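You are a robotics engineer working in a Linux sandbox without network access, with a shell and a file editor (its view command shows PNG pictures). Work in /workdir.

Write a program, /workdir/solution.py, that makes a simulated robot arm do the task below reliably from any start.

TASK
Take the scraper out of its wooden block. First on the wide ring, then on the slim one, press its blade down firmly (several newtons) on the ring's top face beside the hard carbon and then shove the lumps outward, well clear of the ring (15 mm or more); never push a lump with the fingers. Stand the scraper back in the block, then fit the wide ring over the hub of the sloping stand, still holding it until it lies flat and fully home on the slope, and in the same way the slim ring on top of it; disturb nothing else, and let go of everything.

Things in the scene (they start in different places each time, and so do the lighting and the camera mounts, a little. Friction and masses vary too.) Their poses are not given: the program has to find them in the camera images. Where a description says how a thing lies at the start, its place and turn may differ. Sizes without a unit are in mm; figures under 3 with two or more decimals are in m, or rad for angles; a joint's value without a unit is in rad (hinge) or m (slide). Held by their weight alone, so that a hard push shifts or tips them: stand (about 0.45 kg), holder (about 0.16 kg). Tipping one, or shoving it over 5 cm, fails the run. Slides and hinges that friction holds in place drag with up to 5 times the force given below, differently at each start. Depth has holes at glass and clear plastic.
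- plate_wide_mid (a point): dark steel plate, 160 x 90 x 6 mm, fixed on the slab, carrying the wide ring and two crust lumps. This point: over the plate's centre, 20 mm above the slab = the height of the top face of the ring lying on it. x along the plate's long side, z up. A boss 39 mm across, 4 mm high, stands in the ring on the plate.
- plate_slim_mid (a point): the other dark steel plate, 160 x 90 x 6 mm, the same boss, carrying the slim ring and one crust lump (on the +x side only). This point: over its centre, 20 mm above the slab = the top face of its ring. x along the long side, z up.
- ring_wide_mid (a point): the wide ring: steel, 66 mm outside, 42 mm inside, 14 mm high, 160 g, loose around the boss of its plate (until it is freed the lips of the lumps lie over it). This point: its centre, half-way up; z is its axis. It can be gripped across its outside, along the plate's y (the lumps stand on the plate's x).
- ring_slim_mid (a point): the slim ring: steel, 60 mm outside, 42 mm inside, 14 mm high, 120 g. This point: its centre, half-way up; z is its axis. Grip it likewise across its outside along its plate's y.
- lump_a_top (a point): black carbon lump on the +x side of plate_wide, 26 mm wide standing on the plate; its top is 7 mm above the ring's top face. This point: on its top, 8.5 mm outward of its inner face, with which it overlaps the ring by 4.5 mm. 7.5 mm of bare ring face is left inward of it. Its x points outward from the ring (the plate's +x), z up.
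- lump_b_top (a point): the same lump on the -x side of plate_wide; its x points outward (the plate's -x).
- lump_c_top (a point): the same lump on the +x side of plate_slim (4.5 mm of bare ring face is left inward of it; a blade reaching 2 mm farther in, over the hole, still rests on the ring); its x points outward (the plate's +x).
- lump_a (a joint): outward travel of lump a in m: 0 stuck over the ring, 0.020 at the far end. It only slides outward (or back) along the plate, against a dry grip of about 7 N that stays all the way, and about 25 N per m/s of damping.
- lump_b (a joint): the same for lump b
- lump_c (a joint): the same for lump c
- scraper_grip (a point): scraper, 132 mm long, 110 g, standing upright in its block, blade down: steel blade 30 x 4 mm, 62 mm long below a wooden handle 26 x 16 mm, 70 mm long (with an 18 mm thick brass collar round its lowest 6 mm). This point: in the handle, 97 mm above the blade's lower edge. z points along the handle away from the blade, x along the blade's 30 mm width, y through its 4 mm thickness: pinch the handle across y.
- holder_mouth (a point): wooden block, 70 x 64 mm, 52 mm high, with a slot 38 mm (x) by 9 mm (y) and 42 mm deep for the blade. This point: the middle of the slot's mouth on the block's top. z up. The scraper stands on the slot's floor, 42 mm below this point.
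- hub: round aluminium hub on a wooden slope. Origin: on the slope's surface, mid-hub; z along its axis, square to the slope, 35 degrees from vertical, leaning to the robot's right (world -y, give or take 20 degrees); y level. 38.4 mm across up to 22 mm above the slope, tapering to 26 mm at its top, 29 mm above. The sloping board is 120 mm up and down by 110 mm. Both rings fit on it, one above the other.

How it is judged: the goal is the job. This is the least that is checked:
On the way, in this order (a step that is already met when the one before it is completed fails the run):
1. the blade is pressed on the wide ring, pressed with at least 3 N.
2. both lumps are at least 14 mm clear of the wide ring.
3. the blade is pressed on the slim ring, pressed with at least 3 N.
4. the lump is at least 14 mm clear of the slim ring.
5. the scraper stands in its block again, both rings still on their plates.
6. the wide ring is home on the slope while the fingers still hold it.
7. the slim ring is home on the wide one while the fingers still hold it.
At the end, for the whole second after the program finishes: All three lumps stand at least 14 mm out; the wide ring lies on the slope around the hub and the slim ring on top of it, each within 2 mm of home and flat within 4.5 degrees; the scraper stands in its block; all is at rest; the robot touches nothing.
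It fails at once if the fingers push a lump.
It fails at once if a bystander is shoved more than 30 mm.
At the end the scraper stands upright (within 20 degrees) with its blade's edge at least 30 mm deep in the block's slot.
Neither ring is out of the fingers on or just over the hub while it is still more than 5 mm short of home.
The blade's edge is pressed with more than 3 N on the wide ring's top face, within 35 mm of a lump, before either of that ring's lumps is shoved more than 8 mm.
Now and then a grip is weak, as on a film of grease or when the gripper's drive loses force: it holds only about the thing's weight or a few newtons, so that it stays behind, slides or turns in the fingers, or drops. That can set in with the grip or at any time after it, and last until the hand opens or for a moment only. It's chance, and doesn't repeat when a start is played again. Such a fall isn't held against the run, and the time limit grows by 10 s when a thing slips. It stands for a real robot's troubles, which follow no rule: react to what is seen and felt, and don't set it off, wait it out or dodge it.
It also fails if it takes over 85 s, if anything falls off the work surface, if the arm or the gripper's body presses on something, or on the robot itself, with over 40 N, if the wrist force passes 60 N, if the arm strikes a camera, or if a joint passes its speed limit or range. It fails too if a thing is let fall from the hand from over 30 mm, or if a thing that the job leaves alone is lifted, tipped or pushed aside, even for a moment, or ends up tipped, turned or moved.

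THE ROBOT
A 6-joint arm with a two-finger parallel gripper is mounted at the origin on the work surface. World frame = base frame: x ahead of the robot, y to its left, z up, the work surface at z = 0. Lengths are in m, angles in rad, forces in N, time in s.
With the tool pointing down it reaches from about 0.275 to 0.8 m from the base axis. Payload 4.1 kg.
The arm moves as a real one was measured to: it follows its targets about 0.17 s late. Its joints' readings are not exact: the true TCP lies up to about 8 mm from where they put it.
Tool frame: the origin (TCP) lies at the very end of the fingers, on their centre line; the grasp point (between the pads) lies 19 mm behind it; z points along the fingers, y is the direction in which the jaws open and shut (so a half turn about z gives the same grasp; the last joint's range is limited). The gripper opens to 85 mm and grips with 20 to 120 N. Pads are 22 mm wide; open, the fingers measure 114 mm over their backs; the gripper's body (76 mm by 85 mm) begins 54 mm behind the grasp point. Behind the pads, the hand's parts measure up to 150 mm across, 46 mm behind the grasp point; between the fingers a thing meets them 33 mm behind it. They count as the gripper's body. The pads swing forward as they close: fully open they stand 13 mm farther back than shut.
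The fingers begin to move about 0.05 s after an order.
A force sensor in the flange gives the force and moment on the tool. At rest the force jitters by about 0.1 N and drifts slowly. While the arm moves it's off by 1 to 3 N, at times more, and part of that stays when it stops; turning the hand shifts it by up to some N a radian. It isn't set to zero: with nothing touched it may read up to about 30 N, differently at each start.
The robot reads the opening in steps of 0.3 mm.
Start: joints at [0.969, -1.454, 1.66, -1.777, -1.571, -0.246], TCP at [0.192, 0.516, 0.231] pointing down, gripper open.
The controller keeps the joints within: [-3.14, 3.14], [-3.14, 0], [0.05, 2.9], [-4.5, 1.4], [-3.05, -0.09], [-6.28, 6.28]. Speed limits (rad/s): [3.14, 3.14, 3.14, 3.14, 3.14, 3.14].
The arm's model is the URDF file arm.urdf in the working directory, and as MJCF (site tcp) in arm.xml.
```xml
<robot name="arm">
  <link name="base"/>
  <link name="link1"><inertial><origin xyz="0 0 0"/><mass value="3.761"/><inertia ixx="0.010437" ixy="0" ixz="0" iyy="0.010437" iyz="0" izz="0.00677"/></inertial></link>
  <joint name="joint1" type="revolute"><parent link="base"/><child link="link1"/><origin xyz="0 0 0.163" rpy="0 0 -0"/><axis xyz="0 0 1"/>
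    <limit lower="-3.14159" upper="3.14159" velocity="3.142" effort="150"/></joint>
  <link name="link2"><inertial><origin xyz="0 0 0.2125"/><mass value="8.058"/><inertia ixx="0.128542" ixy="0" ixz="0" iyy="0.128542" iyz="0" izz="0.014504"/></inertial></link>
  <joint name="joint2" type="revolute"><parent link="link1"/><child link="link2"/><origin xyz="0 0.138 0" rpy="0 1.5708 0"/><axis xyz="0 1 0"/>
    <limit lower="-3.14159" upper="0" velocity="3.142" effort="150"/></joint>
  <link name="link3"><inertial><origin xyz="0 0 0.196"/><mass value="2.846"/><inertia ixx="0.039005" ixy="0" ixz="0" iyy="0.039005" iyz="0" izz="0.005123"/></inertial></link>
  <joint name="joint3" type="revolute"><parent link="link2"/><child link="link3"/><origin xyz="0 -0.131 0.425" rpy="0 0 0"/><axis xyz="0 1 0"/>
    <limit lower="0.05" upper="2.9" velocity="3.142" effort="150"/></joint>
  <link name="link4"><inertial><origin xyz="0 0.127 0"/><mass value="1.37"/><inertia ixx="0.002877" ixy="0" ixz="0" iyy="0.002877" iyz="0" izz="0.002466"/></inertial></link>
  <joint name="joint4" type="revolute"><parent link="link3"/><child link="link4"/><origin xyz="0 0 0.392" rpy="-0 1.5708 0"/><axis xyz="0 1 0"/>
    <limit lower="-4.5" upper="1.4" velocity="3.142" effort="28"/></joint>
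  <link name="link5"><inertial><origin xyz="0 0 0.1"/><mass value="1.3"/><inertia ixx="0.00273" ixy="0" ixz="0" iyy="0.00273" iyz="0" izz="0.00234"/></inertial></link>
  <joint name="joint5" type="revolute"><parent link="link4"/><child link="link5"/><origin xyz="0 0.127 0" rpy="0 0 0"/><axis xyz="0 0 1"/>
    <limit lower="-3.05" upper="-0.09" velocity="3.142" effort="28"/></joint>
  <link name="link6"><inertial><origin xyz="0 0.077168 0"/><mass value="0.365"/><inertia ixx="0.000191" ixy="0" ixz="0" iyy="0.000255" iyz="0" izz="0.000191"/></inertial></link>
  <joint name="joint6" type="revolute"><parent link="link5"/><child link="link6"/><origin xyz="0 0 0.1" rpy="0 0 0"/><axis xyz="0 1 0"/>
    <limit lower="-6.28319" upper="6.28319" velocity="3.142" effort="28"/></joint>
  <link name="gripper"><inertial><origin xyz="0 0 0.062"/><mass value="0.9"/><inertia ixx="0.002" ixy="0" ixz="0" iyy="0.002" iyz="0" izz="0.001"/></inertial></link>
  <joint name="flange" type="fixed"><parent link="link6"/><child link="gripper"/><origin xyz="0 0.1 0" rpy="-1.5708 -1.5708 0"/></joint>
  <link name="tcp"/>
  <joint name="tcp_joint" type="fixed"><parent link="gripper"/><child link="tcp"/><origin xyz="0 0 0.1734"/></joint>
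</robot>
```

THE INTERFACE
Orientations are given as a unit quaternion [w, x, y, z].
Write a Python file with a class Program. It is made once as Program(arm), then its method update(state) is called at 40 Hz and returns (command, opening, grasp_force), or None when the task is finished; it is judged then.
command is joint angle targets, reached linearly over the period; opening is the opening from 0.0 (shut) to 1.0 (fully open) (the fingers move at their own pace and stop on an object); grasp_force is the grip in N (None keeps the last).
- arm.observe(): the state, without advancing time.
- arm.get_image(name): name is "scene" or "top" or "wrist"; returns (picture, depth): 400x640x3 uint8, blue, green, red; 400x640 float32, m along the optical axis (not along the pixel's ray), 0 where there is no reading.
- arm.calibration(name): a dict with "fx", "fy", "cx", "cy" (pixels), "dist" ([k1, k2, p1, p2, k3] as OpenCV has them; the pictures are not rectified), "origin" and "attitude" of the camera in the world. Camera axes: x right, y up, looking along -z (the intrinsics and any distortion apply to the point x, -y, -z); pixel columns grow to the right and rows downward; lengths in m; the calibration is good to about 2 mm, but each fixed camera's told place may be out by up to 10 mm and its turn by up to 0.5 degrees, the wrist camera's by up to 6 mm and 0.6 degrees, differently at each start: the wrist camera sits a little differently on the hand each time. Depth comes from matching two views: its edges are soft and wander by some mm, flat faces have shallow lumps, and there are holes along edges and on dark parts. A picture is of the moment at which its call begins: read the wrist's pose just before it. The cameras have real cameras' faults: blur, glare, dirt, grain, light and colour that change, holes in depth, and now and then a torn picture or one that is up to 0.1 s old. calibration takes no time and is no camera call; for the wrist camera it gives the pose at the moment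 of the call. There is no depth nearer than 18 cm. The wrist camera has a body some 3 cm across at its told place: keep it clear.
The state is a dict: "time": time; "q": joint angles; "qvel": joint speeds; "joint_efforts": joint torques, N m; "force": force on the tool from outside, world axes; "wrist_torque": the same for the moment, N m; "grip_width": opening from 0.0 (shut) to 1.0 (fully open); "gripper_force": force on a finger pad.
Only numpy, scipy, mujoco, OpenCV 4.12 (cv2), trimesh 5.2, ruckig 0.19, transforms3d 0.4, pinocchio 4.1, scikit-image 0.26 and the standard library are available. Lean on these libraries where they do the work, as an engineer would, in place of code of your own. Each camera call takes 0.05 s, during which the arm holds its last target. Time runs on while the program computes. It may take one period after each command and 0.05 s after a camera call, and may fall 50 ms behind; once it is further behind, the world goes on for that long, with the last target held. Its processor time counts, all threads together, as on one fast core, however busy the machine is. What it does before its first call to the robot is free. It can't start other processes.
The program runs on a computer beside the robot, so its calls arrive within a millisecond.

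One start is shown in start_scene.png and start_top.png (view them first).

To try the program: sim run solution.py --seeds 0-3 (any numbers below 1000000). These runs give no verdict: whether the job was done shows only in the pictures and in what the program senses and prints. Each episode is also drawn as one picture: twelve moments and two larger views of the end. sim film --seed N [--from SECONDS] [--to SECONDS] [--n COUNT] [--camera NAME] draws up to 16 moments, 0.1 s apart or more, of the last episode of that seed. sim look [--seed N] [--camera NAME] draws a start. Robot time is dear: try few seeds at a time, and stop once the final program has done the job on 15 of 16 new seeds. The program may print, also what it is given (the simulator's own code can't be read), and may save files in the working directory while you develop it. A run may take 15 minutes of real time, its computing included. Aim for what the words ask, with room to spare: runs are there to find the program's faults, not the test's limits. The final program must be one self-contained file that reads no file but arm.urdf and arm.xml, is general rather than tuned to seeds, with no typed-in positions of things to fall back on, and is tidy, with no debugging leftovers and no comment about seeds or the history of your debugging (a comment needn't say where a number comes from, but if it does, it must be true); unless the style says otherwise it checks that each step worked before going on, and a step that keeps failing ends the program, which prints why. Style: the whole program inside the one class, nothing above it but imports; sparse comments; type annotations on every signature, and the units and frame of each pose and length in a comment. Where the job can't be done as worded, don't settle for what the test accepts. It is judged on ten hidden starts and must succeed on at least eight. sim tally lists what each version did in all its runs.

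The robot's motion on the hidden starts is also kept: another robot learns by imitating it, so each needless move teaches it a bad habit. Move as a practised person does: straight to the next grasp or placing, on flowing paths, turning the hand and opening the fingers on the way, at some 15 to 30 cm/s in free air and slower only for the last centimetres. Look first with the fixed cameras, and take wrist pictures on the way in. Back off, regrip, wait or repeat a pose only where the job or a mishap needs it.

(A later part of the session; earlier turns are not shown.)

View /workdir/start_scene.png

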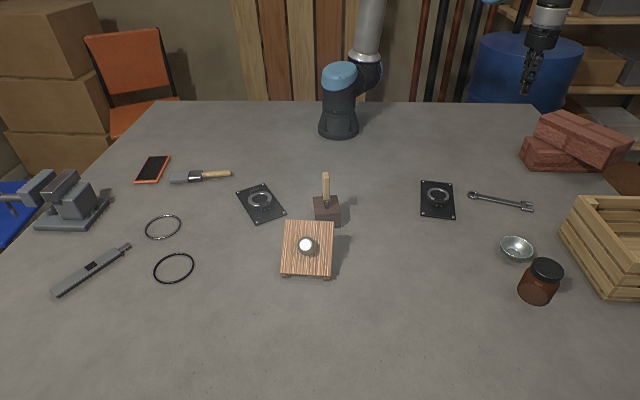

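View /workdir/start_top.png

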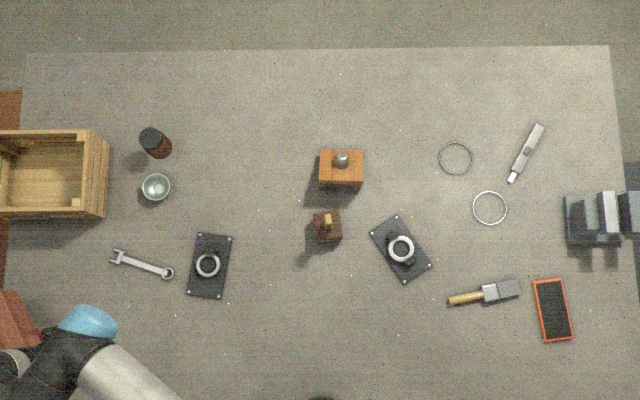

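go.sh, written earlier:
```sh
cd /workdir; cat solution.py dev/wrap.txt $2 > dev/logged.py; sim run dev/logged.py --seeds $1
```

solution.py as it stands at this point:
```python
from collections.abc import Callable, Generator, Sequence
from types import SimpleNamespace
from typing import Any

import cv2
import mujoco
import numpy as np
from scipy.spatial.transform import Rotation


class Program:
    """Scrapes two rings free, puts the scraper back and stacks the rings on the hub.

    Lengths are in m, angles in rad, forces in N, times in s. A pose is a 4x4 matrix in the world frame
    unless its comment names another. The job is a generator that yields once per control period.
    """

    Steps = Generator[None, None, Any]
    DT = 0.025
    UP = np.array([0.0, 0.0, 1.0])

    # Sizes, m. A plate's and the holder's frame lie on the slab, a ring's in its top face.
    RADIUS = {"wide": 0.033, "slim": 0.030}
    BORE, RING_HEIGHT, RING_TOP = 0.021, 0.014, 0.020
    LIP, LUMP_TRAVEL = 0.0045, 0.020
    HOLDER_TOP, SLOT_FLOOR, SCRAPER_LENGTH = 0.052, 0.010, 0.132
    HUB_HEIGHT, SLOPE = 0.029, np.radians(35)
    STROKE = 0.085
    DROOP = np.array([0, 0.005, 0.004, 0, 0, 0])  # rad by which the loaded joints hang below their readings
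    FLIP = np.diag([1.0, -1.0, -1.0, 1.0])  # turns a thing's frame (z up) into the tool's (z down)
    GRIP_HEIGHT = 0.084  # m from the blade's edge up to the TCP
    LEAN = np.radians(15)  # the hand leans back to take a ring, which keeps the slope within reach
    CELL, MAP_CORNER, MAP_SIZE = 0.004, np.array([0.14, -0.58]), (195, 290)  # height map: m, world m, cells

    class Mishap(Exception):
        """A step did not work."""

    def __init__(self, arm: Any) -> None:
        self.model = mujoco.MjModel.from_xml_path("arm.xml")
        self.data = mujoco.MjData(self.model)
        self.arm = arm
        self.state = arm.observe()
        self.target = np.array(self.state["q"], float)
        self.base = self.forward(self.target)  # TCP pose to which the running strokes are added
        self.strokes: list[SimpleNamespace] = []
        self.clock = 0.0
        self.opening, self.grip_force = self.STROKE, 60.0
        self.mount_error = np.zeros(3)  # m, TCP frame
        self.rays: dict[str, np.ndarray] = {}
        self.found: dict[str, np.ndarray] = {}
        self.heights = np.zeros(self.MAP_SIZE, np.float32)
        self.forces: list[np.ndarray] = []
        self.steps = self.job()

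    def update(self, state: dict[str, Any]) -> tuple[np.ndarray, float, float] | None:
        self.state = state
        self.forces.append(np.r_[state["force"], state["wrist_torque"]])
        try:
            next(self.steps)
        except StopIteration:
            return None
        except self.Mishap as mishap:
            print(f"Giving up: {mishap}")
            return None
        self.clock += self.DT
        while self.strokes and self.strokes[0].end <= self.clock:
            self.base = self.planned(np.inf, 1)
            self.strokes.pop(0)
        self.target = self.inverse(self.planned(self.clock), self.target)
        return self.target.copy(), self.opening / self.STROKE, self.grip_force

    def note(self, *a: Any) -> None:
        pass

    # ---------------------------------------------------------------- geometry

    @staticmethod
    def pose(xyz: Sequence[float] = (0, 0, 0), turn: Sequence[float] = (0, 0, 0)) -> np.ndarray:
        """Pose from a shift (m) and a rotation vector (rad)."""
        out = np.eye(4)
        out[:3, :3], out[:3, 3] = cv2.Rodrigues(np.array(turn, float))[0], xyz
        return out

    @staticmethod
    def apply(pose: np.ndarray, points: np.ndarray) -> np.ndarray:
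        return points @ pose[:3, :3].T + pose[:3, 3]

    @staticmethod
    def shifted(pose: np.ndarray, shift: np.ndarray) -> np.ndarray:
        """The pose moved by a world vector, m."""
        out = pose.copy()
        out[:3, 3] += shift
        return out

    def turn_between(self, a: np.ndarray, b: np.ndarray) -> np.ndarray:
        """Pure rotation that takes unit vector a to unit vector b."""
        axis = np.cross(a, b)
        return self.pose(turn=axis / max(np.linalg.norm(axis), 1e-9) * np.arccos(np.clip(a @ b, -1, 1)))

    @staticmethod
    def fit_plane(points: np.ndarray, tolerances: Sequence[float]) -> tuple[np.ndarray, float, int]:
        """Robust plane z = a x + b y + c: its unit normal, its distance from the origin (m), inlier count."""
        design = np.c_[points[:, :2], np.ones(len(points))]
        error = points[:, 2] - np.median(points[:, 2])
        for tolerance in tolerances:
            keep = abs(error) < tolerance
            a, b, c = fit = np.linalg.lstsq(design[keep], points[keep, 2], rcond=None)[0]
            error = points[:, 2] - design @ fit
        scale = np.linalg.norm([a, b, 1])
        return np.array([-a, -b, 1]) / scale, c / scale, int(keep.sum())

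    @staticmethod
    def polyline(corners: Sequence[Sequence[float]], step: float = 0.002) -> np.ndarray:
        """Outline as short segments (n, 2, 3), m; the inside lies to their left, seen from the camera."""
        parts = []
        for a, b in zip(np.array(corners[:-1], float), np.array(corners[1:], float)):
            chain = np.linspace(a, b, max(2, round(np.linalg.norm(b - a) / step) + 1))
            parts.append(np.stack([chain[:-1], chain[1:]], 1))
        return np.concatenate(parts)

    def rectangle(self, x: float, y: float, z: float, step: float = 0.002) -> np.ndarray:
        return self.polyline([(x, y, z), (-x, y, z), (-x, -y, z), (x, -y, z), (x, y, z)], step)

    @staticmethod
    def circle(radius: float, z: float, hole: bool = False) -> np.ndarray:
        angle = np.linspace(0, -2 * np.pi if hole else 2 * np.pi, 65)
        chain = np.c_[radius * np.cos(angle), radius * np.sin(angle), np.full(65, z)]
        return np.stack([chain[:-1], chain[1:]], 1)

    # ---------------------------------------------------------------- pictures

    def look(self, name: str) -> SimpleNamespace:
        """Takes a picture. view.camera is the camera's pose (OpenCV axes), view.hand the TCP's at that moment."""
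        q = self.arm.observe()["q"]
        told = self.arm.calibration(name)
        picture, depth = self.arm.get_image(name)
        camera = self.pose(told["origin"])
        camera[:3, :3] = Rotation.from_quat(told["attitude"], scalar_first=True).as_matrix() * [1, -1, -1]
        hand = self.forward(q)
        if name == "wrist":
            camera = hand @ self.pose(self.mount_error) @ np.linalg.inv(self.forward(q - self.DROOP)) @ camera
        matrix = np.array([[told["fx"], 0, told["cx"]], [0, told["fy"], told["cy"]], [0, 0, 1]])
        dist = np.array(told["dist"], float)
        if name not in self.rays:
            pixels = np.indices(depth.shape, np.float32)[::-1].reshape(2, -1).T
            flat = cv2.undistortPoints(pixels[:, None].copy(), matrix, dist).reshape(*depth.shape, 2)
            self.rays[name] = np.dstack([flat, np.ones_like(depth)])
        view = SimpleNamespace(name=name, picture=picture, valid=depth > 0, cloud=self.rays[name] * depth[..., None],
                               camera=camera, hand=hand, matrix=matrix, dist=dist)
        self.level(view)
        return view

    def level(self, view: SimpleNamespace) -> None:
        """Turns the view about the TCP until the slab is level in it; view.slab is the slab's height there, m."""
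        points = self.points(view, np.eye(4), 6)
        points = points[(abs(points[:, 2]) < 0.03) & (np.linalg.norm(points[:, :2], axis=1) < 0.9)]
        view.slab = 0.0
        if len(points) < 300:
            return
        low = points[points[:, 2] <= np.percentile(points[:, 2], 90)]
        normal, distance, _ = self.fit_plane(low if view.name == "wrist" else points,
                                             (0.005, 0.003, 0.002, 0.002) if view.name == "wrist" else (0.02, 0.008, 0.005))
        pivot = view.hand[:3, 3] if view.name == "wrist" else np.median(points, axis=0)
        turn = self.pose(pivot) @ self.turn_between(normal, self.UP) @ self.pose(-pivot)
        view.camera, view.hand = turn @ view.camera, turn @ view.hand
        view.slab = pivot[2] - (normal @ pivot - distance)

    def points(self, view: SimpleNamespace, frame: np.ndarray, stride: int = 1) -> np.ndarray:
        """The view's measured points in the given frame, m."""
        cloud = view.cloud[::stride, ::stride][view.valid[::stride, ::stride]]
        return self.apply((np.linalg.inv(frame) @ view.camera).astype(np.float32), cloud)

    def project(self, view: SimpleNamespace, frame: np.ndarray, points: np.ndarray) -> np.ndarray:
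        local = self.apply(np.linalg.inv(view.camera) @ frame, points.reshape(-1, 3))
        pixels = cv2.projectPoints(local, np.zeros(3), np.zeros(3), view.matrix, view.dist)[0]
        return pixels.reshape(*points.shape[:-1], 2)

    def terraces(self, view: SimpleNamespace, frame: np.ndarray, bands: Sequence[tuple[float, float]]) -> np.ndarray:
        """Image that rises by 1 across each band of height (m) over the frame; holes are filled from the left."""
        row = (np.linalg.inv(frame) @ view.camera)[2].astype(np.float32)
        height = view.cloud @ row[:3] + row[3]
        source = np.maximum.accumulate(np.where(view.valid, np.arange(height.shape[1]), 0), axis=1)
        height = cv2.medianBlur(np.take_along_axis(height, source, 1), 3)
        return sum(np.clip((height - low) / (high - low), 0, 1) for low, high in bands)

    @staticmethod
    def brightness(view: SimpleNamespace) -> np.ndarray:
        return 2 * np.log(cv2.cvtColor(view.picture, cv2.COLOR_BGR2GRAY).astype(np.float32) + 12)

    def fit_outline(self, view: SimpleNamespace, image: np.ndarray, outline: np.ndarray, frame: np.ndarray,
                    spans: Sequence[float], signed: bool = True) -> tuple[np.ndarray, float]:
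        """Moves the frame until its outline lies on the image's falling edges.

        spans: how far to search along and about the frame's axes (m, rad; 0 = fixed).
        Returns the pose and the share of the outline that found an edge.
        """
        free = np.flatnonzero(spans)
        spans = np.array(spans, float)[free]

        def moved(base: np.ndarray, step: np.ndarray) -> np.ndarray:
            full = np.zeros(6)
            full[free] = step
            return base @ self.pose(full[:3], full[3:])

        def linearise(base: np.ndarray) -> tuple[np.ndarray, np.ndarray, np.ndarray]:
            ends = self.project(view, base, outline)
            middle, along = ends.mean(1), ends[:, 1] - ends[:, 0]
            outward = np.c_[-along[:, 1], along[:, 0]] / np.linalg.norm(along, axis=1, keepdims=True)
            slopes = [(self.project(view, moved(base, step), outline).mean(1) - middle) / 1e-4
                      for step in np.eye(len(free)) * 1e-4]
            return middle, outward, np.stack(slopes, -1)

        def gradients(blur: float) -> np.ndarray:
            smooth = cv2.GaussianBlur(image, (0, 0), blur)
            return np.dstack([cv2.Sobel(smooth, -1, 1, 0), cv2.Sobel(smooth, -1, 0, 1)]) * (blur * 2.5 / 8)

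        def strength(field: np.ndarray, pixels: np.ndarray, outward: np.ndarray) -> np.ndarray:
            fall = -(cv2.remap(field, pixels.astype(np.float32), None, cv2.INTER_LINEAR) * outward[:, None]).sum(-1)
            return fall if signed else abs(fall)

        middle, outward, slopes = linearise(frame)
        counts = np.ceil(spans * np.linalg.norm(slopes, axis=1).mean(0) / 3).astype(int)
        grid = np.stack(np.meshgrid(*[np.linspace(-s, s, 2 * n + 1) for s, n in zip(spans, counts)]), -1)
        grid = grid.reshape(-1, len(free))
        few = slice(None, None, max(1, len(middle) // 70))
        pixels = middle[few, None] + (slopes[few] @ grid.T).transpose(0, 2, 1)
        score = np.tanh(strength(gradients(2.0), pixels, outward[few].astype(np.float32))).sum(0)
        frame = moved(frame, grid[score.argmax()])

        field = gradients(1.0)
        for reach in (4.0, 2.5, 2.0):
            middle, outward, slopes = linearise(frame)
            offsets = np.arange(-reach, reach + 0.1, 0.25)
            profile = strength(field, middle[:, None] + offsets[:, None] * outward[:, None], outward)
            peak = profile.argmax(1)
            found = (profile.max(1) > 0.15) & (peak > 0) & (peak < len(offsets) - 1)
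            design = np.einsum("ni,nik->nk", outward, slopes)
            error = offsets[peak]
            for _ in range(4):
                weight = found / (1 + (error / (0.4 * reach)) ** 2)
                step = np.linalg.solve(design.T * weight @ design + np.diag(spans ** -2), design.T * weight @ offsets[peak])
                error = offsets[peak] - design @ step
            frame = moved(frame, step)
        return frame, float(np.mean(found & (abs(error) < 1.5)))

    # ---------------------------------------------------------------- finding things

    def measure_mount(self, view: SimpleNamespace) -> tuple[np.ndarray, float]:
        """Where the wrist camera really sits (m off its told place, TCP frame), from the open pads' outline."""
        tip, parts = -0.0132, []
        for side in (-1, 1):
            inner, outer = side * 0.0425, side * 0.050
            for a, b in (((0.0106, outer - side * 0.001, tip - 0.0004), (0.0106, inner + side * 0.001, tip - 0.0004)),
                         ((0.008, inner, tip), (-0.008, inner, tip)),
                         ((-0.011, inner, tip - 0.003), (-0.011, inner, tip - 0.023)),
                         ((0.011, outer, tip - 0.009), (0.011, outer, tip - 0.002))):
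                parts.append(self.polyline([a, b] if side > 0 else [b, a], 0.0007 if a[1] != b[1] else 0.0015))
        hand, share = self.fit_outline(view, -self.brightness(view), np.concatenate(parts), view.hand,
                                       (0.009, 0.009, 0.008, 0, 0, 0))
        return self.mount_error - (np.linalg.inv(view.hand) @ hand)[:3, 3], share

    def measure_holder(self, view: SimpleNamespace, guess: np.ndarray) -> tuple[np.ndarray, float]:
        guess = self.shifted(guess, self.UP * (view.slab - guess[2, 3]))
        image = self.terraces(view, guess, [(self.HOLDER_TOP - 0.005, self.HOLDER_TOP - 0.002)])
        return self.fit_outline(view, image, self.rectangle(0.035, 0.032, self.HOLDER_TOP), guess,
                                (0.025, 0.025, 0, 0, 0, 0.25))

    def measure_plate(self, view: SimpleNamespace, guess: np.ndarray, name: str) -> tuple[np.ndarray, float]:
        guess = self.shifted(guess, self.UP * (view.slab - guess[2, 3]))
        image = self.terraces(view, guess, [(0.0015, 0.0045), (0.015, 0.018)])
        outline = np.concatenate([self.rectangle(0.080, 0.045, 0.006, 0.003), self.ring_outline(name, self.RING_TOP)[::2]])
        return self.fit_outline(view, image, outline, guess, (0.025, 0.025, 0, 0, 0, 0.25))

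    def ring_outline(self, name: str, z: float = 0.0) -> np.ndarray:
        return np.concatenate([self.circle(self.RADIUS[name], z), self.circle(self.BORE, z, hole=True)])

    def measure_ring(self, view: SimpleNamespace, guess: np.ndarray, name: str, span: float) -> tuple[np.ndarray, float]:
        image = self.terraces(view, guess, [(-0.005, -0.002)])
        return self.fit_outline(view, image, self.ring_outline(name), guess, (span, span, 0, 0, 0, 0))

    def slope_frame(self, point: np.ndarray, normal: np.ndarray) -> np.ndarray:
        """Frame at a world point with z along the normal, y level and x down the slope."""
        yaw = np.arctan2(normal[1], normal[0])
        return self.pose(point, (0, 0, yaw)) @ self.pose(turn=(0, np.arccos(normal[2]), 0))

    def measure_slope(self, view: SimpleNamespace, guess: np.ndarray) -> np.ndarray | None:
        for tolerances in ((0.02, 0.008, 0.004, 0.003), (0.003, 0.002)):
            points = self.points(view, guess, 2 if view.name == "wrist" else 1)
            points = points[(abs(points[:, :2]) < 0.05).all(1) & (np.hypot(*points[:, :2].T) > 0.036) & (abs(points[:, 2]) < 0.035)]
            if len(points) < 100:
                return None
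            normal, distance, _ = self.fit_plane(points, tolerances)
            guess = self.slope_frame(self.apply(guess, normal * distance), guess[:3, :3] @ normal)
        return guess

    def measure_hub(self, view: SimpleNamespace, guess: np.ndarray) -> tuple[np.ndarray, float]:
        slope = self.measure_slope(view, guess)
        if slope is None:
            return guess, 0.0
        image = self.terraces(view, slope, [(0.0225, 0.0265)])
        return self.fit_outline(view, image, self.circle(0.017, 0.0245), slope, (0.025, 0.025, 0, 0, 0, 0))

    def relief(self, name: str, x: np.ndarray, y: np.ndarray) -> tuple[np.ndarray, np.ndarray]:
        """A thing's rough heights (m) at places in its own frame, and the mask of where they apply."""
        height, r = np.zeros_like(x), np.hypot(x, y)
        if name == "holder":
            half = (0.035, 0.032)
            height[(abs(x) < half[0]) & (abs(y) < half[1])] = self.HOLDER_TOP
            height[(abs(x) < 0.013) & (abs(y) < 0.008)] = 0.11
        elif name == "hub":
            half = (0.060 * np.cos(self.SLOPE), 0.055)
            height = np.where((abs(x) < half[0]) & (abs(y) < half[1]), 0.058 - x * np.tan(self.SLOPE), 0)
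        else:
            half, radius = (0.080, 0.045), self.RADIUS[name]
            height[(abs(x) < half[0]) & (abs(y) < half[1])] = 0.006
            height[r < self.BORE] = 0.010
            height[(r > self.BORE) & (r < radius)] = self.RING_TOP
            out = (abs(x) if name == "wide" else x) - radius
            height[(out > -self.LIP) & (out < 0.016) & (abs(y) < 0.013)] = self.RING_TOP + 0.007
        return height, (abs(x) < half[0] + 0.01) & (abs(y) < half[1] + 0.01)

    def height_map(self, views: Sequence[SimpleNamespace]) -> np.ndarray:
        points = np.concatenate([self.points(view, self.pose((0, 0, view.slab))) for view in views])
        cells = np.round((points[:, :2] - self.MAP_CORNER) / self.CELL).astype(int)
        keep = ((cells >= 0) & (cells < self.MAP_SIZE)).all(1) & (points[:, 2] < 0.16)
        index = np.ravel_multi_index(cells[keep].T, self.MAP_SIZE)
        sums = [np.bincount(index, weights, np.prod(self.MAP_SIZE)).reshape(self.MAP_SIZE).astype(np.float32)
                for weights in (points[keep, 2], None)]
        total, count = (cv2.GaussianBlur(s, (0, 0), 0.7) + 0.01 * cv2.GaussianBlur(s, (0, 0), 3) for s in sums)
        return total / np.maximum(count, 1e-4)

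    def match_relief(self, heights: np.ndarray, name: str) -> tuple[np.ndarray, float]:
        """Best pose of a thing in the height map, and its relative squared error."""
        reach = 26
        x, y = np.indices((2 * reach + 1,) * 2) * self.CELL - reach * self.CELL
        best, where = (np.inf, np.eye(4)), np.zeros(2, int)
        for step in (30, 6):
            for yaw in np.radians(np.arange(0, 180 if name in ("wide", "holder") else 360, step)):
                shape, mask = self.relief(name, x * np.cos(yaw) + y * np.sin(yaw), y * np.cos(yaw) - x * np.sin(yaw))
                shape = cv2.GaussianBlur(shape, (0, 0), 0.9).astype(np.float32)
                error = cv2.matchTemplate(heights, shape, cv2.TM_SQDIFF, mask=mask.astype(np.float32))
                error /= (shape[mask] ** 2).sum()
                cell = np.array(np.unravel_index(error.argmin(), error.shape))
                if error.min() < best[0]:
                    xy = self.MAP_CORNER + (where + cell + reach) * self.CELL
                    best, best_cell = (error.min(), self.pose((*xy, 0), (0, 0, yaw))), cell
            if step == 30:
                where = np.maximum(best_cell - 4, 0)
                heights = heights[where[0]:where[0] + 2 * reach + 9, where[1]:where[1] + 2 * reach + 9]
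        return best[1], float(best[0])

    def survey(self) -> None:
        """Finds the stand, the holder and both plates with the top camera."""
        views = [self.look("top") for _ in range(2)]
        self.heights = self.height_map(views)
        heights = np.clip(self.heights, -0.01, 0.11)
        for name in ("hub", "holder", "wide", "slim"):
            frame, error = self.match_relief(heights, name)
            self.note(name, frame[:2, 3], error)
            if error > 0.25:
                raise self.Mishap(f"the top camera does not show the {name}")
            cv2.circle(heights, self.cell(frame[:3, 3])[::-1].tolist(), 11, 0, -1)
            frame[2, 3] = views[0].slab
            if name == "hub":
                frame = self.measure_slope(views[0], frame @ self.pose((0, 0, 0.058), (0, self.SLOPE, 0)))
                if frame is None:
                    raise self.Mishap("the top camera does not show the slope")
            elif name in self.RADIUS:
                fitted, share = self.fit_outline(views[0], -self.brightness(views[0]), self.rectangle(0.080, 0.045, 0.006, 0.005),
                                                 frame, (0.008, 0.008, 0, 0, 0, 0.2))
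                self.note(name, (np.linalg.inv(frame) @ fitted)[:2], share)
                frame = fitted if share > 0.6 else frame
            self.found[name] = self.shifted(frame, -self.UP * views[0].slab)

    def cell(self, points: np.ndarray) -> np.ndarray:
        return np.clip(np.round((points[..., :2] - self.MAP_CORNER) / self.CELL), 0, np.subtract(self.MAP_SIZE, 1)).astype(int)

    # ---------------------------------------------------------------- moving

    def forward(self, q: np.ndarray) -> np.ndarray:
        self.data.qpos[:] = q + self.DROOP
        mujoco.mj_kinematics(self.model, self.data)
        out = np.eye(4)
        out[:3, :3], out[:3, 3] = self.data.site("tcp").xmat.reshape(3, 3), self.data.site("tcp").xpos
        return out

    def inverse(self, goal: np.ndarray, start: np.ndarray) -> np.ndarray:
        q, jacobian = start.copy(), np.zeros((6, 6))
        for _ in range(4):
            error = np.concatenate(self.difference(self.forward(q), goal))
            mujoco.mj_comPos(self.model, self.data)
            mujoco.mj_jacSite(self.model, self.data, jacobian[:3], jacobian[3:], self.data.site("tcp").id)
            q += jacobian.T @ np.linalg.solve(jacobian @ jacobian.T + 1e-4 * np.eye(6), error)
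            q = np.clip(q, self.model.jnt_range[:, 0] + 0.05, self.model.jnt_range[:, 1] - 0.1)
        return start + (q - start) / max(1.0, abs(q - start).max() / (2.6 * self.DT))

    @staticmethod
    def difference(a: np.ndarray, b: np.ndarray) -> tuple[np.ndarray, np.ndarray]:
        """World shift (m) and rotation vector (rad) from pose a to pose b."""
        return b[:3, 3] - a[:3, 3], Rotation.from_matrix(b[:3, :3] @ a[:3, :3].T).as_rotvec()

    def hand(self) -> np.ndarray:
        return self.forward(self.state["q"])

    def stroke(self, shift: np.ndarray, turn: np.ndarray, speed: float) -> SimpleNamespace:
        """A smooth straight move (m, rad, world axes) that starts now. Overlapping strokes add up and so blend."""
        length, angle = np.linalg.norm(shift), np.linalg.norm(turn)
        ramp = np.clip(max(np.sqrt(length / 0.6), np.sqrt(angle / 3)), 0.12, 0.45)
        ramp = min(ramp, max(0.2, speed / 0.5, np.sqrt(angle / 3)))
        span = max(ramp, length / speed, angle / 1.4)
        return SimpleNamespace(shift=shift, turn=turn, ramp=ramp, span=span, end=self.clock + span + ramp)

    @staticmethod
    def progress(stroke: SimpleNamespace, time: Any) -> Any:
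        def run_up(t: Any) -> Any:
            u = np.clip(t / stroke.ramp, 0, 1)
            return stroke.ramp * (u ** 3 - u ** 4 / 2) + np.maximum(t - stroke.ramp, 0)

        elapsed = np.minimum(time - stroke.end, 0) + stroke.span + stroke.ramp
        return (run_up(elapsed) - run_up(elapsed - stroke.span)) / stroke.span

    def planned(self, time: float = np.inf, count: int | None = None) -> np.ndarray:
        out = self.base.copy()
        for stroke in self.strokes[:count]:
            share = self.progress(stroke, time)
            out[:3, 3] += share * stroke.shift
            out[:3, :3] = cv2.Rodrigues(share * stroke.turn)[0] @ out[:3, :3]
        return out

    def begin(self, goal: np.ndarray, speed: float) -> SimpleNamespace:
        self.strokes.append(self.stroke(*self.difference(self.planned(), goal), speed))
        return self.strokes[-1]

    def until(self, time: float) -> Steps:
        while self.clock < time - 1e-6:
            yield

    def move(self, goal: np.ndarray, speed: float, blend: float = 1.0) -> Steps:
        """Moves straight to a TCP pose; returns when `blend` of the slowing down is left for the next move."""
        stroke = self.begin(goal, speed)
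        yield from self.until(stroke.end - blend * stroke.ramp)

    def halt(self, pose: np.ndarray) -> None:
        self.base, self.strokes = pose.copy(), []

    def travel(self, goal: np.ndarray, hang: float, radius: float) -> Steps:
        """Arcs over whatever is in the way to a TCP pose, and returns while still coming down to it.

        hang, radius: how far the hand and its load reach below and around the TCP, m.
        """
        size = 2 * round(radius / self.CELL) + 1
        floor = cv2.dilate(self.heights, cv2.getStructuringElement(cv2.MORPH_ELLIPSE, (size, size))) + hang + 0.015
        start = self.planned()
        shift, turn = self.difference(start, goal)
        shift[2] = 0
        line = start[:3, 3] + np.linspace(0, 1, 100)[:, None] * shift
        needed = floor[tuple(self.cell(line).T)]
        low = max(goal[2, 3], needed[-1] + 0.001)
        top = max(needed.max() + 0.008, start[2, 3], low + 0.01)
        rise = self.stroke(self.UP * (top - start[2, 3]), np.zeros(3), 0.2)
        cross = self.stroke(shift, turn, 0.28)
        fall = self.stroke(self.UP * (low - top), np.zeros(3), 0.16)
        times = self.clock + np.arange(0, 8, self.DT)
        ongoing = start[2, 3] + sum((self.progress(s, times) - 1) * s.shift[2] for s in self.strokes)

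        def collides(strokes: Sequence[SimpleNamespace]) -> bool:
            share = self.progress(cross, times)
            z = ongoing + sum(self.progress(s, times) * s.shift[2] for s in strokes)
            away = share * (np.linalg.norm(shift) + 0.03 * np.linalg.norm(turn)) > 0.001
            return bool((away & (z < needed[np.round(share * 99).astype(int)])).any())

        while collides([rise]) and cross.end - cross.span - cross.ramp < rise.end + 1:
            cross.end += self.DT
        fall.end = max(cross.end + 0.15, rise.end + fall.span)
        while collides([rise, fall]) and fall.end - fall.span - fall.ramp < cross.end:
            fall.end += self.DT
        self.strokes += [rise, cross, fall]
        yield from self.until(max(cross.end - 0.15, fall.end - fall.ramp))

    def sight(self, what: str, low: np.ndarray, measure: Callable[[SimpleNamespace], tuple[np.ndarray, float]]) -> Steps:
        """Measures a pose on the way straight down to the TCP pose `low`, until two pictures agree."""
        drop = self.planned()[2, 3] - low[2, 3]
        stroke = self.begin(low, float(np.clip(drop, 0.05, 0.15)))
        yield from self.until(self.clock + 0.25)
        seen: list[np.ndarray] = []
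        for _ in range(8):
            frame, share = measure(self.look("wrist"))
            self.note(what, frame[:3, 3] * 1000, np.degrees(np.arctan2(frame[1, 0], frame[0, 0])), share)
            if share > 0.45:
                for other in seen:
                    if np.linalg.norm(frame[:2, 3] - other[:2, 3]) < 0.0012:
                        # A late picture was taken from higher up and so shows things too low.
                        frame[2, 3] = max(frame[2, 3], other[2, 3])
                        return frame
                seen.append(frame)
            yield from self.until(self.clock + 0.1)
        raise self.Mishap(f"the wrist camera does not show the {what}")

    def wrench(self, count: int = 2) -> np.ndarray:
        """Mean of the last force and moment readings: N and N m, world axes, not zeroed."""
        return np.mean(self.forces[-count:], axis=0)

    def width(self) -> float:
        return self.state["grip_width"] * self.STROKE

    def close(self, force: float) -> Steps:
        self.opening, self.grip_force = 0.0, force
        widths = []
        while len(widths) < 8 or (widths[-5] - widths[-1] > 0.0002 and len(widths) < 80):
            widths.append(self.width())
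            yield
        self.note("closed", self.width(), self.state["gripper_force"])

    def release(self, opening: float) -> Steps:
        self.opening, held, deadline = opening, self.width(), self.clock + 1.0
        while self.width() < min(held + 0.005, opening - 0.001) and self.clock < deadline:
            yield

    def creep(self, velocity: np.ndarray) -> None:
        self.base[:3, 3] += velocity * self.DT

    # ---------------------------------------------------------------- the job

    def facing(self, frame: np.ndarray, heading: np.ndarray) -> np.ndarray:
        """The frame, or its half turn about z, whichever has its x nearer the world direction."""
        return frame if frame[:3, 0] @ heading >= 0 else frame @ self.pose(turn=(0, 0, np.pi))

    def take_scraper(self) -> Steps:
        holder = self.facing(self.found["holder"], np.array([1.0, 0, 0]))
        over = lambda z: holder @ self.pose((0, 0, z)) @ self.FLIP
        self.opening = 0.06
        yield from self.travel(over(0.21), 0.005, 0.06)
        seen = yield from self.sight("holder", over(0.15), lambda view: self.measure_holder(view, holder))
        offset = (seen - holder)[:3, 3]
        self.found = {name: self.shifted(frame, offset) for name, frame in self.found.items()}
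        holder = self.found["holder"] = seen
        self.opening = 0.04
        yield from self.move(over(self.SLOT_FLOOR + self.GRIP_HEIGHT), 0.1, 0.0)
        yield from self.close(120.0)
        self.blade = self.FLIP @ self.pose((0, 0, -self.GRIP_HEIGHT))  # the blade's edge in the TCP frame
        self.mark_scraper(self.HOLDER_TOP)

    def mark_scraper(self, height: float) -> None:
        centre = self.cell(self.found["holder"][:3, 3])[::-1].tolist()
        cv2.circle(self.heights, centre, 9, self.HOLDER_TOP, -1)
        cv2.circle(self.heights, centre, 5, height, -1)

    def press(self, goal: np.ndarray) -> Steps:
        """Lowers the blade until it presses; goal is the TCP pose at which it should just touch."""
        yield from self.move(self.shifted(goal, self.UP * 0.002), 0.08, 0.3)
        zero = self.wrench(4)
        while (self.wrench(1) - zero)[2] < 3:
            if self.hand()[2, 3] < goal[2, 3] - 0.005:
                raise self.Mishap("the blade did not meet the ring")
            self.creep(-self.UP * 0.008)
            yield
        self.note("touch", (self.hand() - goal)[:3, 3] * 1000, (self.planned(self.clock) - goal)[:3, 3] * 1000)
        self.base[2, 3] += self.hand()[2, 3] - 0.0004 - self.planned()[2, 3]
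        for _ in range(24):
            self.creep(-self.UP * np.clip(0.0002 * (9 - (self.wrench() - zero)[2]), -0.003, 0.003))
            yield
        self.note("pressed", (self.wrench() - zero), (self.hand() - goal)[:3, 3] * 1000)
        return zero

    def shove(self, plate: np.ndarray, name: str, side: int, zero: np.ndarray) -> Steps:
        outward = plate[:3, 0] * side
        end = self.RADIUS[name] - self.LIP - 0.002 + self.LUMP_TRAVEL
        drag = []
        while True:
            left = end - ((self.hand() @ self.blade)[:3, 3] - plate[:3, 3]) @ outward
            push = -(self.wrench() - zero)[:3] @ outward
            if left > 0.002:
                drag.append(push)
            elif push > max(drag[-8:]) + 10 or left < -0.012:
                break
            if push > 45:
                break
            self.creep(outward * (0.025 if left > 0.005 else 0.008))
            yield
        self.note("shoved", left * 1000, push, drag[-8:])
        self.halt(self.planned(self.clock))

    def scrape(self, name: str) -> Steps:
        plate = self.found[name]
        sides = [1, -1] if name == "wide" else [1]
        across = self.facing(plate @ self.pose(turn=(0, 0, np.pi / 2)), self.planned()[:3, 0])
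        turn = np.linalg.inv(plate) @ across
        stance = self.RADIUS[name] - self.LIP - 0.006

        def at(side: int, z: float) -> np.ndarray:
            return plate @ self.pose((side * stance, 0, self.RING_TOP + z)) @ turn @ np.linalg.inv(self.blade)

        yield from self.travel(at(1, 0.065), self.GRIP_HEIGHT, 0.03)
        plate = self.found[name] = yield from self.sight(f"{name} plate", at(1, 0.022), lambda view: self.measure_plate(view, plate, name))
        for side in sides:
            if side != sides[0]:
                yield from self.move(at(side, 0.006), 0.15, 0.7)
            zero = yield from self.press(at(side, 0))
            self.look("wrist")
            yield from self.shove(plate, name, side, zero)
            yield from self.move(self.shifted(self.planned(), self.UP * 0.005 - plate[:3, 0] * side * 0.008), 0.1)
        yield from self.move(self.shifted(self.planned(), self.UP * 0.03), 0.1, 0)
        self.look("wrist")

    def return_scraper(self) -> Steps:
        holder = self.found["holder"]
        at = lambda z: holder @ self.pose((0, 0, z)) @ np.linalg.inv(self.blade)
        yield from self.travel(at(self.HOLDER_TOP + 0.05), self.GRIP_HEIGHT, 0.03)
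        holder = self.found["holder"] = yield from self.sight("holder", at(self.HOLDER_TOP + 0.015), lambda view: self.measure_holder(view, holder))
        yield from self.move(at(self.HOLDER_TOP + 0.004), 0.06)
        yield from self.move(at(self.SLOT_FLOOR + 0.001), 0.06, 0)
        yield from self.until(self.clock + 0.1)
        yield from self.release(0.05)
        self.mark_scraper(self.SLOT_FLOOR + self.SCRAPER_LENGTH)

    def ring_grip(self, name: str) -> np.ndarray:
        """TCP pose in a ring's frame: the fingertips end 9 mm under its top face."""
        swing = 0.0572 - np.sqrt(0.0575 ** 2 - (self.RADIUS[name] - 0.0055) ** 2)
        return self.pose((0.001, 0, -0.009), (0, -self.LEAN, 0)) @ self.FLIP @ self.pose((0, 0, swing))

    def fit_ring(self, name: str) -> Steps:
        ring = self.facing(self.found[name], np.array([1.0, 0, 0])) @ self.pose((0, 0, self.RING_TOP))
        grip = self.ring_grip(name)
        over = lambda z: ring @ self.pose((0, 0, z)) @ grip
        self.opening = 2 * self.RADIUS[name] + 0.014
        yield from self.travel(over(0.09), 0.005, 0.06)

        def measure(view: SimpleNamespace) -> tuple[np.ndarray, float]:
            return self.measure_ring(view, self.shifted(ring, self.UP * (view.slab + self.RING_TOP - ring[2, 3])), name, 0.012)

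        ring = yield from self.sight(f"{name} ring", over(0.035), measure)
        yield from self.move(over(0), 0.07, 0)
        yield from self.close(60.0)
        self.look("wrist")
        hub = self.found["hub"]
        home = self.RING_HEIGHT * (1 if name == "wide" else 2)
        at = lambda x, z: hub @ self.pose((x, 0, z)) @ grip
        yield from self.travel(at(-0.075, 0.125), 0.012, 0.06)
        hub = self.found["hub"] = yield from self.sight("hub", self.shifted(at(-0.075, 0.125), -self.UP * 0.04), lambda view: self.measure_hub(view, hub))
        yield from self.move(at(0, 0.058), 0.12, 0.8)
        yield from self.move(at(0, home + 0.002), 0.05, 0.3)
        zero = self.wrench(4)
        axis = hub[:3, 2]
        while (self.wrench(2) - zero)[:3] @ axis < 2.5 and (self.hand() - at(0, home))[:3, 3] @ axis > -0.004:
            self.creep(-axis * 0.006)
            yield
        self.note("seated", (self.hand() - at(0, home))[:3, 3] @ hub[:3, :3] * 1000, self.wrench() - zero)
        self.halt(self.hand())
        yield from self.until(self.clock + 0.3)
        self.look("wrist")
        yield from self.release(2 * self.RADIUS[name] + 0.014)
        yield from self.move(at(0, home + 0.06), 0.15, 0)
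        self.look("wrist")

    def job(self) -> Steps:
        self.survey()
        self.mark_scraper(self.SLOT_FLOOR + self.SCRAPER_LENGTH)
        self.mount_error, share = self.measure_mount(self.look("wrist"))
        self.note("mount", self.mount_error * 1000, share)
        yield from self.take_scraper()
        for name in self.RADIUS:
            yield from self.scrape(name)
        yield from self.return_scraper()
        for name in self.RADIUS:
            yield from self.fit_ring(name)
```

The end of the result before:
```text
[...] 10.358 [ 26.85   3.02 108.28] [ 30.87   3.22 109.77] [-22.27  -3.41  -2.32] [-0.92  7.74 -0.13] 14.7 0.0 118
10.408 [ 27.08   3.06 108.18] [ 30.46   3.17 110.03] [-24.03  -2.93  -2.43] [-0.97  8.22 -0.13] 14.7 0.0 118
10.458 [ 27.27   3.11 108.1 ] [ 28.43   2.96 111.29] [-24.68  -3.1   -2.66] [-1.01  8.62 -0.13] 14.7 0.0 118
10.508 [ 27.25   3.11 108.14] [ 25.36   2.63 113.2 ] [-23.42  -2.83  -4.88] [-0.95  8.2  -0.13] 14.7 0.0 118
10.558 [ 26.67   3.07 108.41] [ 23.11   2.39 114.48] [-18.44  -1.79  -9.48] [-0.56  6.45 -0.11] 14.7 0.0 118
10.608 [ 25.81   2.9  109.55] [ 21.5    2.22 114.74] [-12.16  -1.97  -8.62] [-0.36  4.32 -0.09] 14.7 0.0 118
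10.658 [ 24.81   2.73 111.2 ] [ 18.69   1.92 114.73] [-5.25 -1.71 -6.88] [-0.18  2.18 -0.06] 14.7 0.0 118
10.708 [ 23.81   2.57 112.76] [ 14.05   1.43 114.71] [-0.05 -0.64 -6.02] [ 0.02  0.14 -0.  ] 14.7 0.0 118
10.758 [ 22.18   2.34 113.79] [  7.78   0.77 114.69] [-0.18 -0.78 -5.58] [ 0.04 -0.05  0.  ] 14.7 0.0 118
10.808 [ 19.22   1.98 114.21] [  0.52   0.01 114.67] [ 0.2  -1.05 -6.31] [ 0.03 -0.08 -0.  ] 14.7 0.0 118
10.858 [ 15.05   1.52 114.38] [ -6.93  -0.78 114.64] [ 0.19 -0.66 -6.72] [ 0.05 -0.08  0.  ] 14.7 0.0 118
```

```bash
cd /workdir; python3 - <<'E'
s=open('solution.py').read()
a=s.index('    def close('); b=s.index('    def release(')
s=s[:a]+'''    def arrive(self, tolerance: float) -> Steps:
        """Waits for the lagging arm to come within a distance (m) of where it was sent."""
        deadline = self.clock + 1.5
        while np.linalg.norm((self.hand() - self.planned())[:3, 3]) > tolerance and self.clock < deadline:
            yield

    def close(self, force: float) -> Steps:
        """Shuts the fingers, giving way upward as the pads swing forward and press the thing down."""
        yield from self.arrive(0.0015)
        self.opening, self.grip_force = 0.0, force
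        zero, widths = self.wrench(4), []
        while len(widths) < 8 or (widths[-4] - widths[-1] > 0.0002 and len(widths) < 60):
            widths.append(self.width())
            self.creep(self.UP * np.clip(0.0005 * ((self.wrench(1) - zero)[2] - 3), 0, 0.02))
            yield
        self.note("closed", self.width() * 1000, self.state["gripper_force"], self.wrench(1) - zero)

'''+s[b:]
a=s.index('    def press('); b=s.index('    def scrape(')
s=s[:a]+'''    def press(self, goal: np.ndarray) -> Steps:
        """Lowers the blade until it presses; goal is the TCP pose at which it should just touch."""
        yield from self.move(self.shifted(goal, self.UP * 0.003), 0.08, 0.0)
        zero = self.wrench(4)
        while (self.wrench(1) - zero)[2] < 3:
            if self.hand()[2, 3] < goal[2, 3] - 0.005:
                raise self.Mishap("the blade did not meet the ring")
            self.creep(-self.UP * 0.008)
            yield
        self.note("touch", (self.hand() - goal)[:3, 3] * 1000, (self.planned(self.clock) - goal)[:3, 3] * 1000)
        self.base[2, 3] += self.hand()[2, 3] - 0.0007 - self.planned()[2, 3]
        firm = 0
        for _ in range(60):
            force = (self.wrench() - zero)[2]
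            firm = firm + 1 if force > 6 else 0
            if firm >= 10:
                break
            self.creep(-self.UP * np.clip(0.0003 * (10 - force), -0.003, 0.003))
            yield
        self.note("pressed", (self.wrench() - zero), (self.hand() - goal)[:3, 3] * 1000)
        return zero

    def shove(self, plate: np.ndarray, name: str, side: int, zero: np.ndarray) -> Steps:
        outward = plate[:3, 0] * side
        end = self.RADIUS[name] - self.LIP - 0.002 + self.LUMP_TRAVEL
        height, drag, speed = self.hand()[2, 3], [], 0.0
        while True:
            force = (self.wrench() - zero)[:3]
            push = -force @ outward
            left = end - ((self.hand() @ self.blade)[:3, 3] - plate[:3, 3]) @ outward + 0.00011 * push
            if left > 0.003:
                drag.append(push)
            elif push > np.median(drag[-8:]) + 6 or left < -0.008:
                break
            if np.linalg.norm(force) > 48:
                break
            speed += np.clip((0.03 if left > 0.006 else 0.012) - speed, -0.004, 0.004)
            lift = 4 * (height - self.hand()[2, 3]) + 0.0005 * max(force[2] - 4, 0)
            self.creep(outward * speed + self.UP * lift)
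            yield
        self.note("shoved", left * 1000, push, np.median(drag[-8:]))

'''+s[b:]
s=s.replace("yield from self.close(60.0)","yield from self.close(50.0)").replace('''            self.look("wrist")
            yield from self.shove''','''            yield from self.shove''').replace('''                self.note(name, (np.linalg.inv(frame) @ fitted)[:2], share)\n''','')
open('solution.py','w').write(s)
E
bash dev/go.sh 0-3
```

```text
seed 0: ran (41.4 s, 0.3 s of it while the program computed)
  peaks (forces smoothed over 0.04 s; joint_speed as a share of its limit): {'wrist_N': 23.9, 'joint_speed': 0.51}
  printed:
    tag 15182
    0.00 hub [ 0.68 -0.  ] 0.067
    0.00 holder [ 0.46 -0.04] 0.026
    0.00 wide [0.48 0.26] 0.038
    0.00 slim [ 0.49 -0.16] 0.043
    0.00 mount [ 2.98 -2.64  2.11] 0.649
    3.35 holder [458.1  -35.55   0.1 ] 5.593 0.724
    3.50 holder [458.16 -35.64   0.09] 5.798 0.746
    4.90 closed 14.671 116.709 [-1.33 -0.02  4.42  0.05  0.31  0.  ]
    7.12 wide plate [467.93 258.42   0.23] 6.079 0.883
    7.28 wide plate [467.96 258.37   0.25] 5.946 0.874
    8.28 touch [-0.03 -0.    0.23] [ 0.   0.  -1.2]
    8.53 pressed [-1.13 -0.96 11.06 -0.19  0.57 -0.  ] [0.34 0.1  0.21]
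    9.80 shoved -0.33 18.675 12.444
    11.25 touch [-0.03 -0.    0.2 ] [ 0.  0. -1.]
    11.50 pressed [-2.25  0.09 10.44 -0.22  0.64 -0.  ] [0.37 0.12 0.11]
    12.78 shoved -0.072 20.106 12.926
    15.68 slim plate [ 481.54 -154.67    0.18] 24.616 0.904
    15.82 slim plate [ 481.74 -154.63    0.21] 24.507 0.887
    16.82 touch [-0.04  0.03  0.22] [ 0.   0.  -1.2]
    17.07 pressed [-2.01  1.51 10.86  0.25  0.55 -0.  ] [ 0.32 -0.2   0.14]
    18.35 shoved -0.138 19.318 13.006
    21.15 holder [458.18 -35.63   0.06] 6.109 0.769
    21.30 holder [458.53 -35.5    0.05] 5.513 0.843
    24.77 wide ring [470.03 257.15  20.45] 5.946 0.852
    24.93 wide ring [469.98 257.    20.43] 5.946 0.852
    26.25 closed 64.019 53.046 [ 1.31  0.23  7.62 -0.04 -0.81  0.04]
    28.55 hub [671.86  -5.22  55.85] -17.108 0.938
    28.70 hub [671.88  -5.15  55.83] -17.121 0.922
    30.68 seated [0.07 0.   1.19] [ 1.26 -0.33  3.97 -0.04 -0.07  0.02]
    33.52 slim ring [ 484.11 -155.46   20.45] 24.507 0.836
    33.67 slim ring [ 484.02 -155.62   20.42] 24.507 0.867
    35.08 closed 57.617 52.251 [ 1.14 -0.64  4.54  0.12 -0.47 -0.06]
    37.08 hub [671.85  -5.25  55.92] -17.059 0.984
    37.23 hub [671.95  -5.19  55.79] -17.11 0.953
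    38.90 seated [0.07 0.   1.06] [ 1.73 -0.62  3.    0.03 -0.1  -0.03]
seed 1: ran (9.93 s, 0.31 s of it while the program computed)
  peaks (forces smoothed over 0.04 s; joint_speed as a share of its limit): {'wrist_N': 4.26, 'joint_speed': 0.35}
  printed:
    tag 92729
    0.00 hub [ 0.68 -0.12] 0.074
    0.00 holder [0.48 0.07] 0.038
    0.00 wide [ 0.46 -0.11] 0.069
    0.00 slim [0.55 0.37] 0.05
    0.00 mount [1.57 3.18 2.02] 0.757
    3.06 holder [480.7   53.52  -1.13] 37.649 0.776
    3.21 holder [480.83  53.57  -1.14] 37.684 0.724
    4.61 closed 14.671 116.731 [-1.2   0.59  4.09  0.02  0.29  0.01]
    6.83 wide plate [ 466.55 -125.68   -1.05] 39.06 0.917
    6.98 wide plate [ 466.51 -125.82   -0.98] 39.364 0.896
    Giving up: the blade did not meet the ring
seed 2: stopped at 30.22 s: the force at the wrist passed 60 N (30.22 s, 0.32 s of it while the program computed)
  peaks (forces smoothed over 0.04 s; joint_speed as a share of its limit): {'wrist_N': 61.99, 'joint_speed': 0.5}
  printed:
    tag 07665
    0.00 hub [0.68 0.02] 0.068
    0.00 holder [ 0.55 -0.07] 0.048
    0.00 wide [0.58 0.26] 0.039
    0.00 slim [ 0.52 -0.2 ] 0.036
    0.00 mount [ 3.77 -1.8   0.36] 0.824
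    3.59 holder [537.19 -68.17  -1.58] -19.278 0.799
    3.74 holder [537.33 -68.02  -1.6 ] -18.968 0.828
    5.14 closed 14.671 116.74 [-0.89  0.31  4.16  0.14  0.23 -0.  ]
    7.47 wide plate [570.74 261.61  -1.21] -2.596 0.891
    7.62 wide plate [570.64 261.71  -1.2 ] -2.48 0.887
    8.62 touch [-0.06 -0.02  0.17] [ 0.   0.  -1.2]
    8.89 pressed [-1.14 -1.19  8.54 -0.1   0.56  0.01] [0.3  0.09 0.05]
    10.72 shoved -8.001 9.086 6.56
    12.04 touch [ 0.03 -0.    1.58] [0.  0.  0.4]
    12.32 pressed [-1.23 -0.74  9.84 -0.16  0.6   0.  ] [0.28 0.08 1.43]
    13.47 shoved 2.42 21.523 13.427
    16.54 slim plate [ 515.21 -197.46   -1.47] -9.381 0.896
    16.69 slim plate [ 515.24 -197.4    -1.37] -9.324 0.887
    17.57 touch [-0.1   0.06  1.93] [ 0.   0.  -0.2]
    17.82 pressed [-1.02  0.11  9.72  0.4   0.61  0.  ] [ 0.25 -0.16  1.89]
    19.14 shoved -0.943 18.129 11.99
    21.57 holder [537.44 -68.09  -1.53] -18.813 0.821
    21.72 holder [537.6  -67.98  -1.46] -19.737 0.806
    25.32 wide ring [572.19 262.61  18.98] -2.48 0.938
    25.47 wide ring [572.13 262.66  19.07] -2.48 0.977
    26.74 closed 64.285 52.805 [-0.74 -0.67  8.55  0.17 -0.43  0.01]
    28.79 hub [675.81  23.07  54.62] -5.338 0.953
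    28.94 hub [675.84  23.41  54.61] -5.304 0.891
seed 3: stopped at 31.86 s: the force at the wrist passed 60 N (31.86 s, 0.32 s of it while the program computed)
  peaks (forces smoothed over 0.04 s; joint_speed as a share of its limit): {'wrist_N': 60.6, 'joint_speed': 0.58}
  printed:
    tag 20229
    0.00 hub [0.7  0.12] 0.057
    0.00 holder [ 0.58 -0.1 ] 0.088
    0.00 wide [ 0.53 -0.34] 0.063
    0.00 slim [0.38 0.3 ] 0.042
    0.00 mount [-0.7  -1.08  2.93] 0.608
    3.77 holder [581.87 -83.04  -0.33] 24.25 0.694
    3.92 holder [581.89 -82.99  -0.31] 23.353 0.567
    5.32 closed 14.671 116.768 [-0.23 -0.43  3.58  0.    0.14  0.  ]
    7.32 wide plate [ 526.67 -324.49   -0.09] 3.273 0.848
    7.47 wide plate [ 526.78 -324.56   -0.08] 3.438 0.796
    8.49 touch [-0.04  0.04  0.14] [ 0.   0.  -1.2]
    8.77 pressed [-0.77  1.32  8.56  0.31  0.45  0.  ] [ 0.25 -0.23  0.06]
    10.07 shoved -0.353 19.081 12.542
    11.54 touch [0.01 0.   0.06] [ 0.   0.  -1.2]
    11.79 pressed [-1.02  1.17  9.49  0.33  0.33  0.  ] [ 0.23 -0.25 -0.03]
    13.07 shoved -0.032 19.418 13.181
    16.79 slim plate [375.94 310.81  -0.41] -5.157 0.913
    16.94 slim plate [376.14 310.76  -0.35] -5.024 0.887
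    17.97 touch [-0.01  0.    0.02] [ 0.   0.  -1.4]
    18.22 pressed [-1.32 -0.26 11.56 -0.28  0.6  -0.01] [ 0.34  0.16 -0.02]
    19.49 shoved 0.013 19.916 13.084
    22.44 holder [582.56 -82.97  -0.26] 22.893 0.851
    22.59 holder [585.25 -81.62  -0.27] 22.898 0.679
    22.74 holder [582.09 -83.06  -0.26] 23.687 0.724
    26.04 wide ring [ 528.68 -325.75   20.16] 3.438 0.898
    26.19 wide ring [ 528.7  -325.84   20.24] 3.438 0.844
    27.49 closed 64.019 52.997 [ 0.64  0.06  7.94 -0.05 -0.67 -0.03]
    30.37 hub [702.97 124.98  55.52] -18.072 0.984
    30.52 hub [703.09 125.14  55.49] -18.023 0.875
seed 0 drawn, picture: /workdir/pics/film_28_0.png
seed 1 drawn, picture: /workdir/pics/film_28_1.png
seed 2 drawn, picture: /workdir/pics/film_28_2.png
seed 3 drawn, picture: /workdir/pics/film_28_3.png
4 run
```

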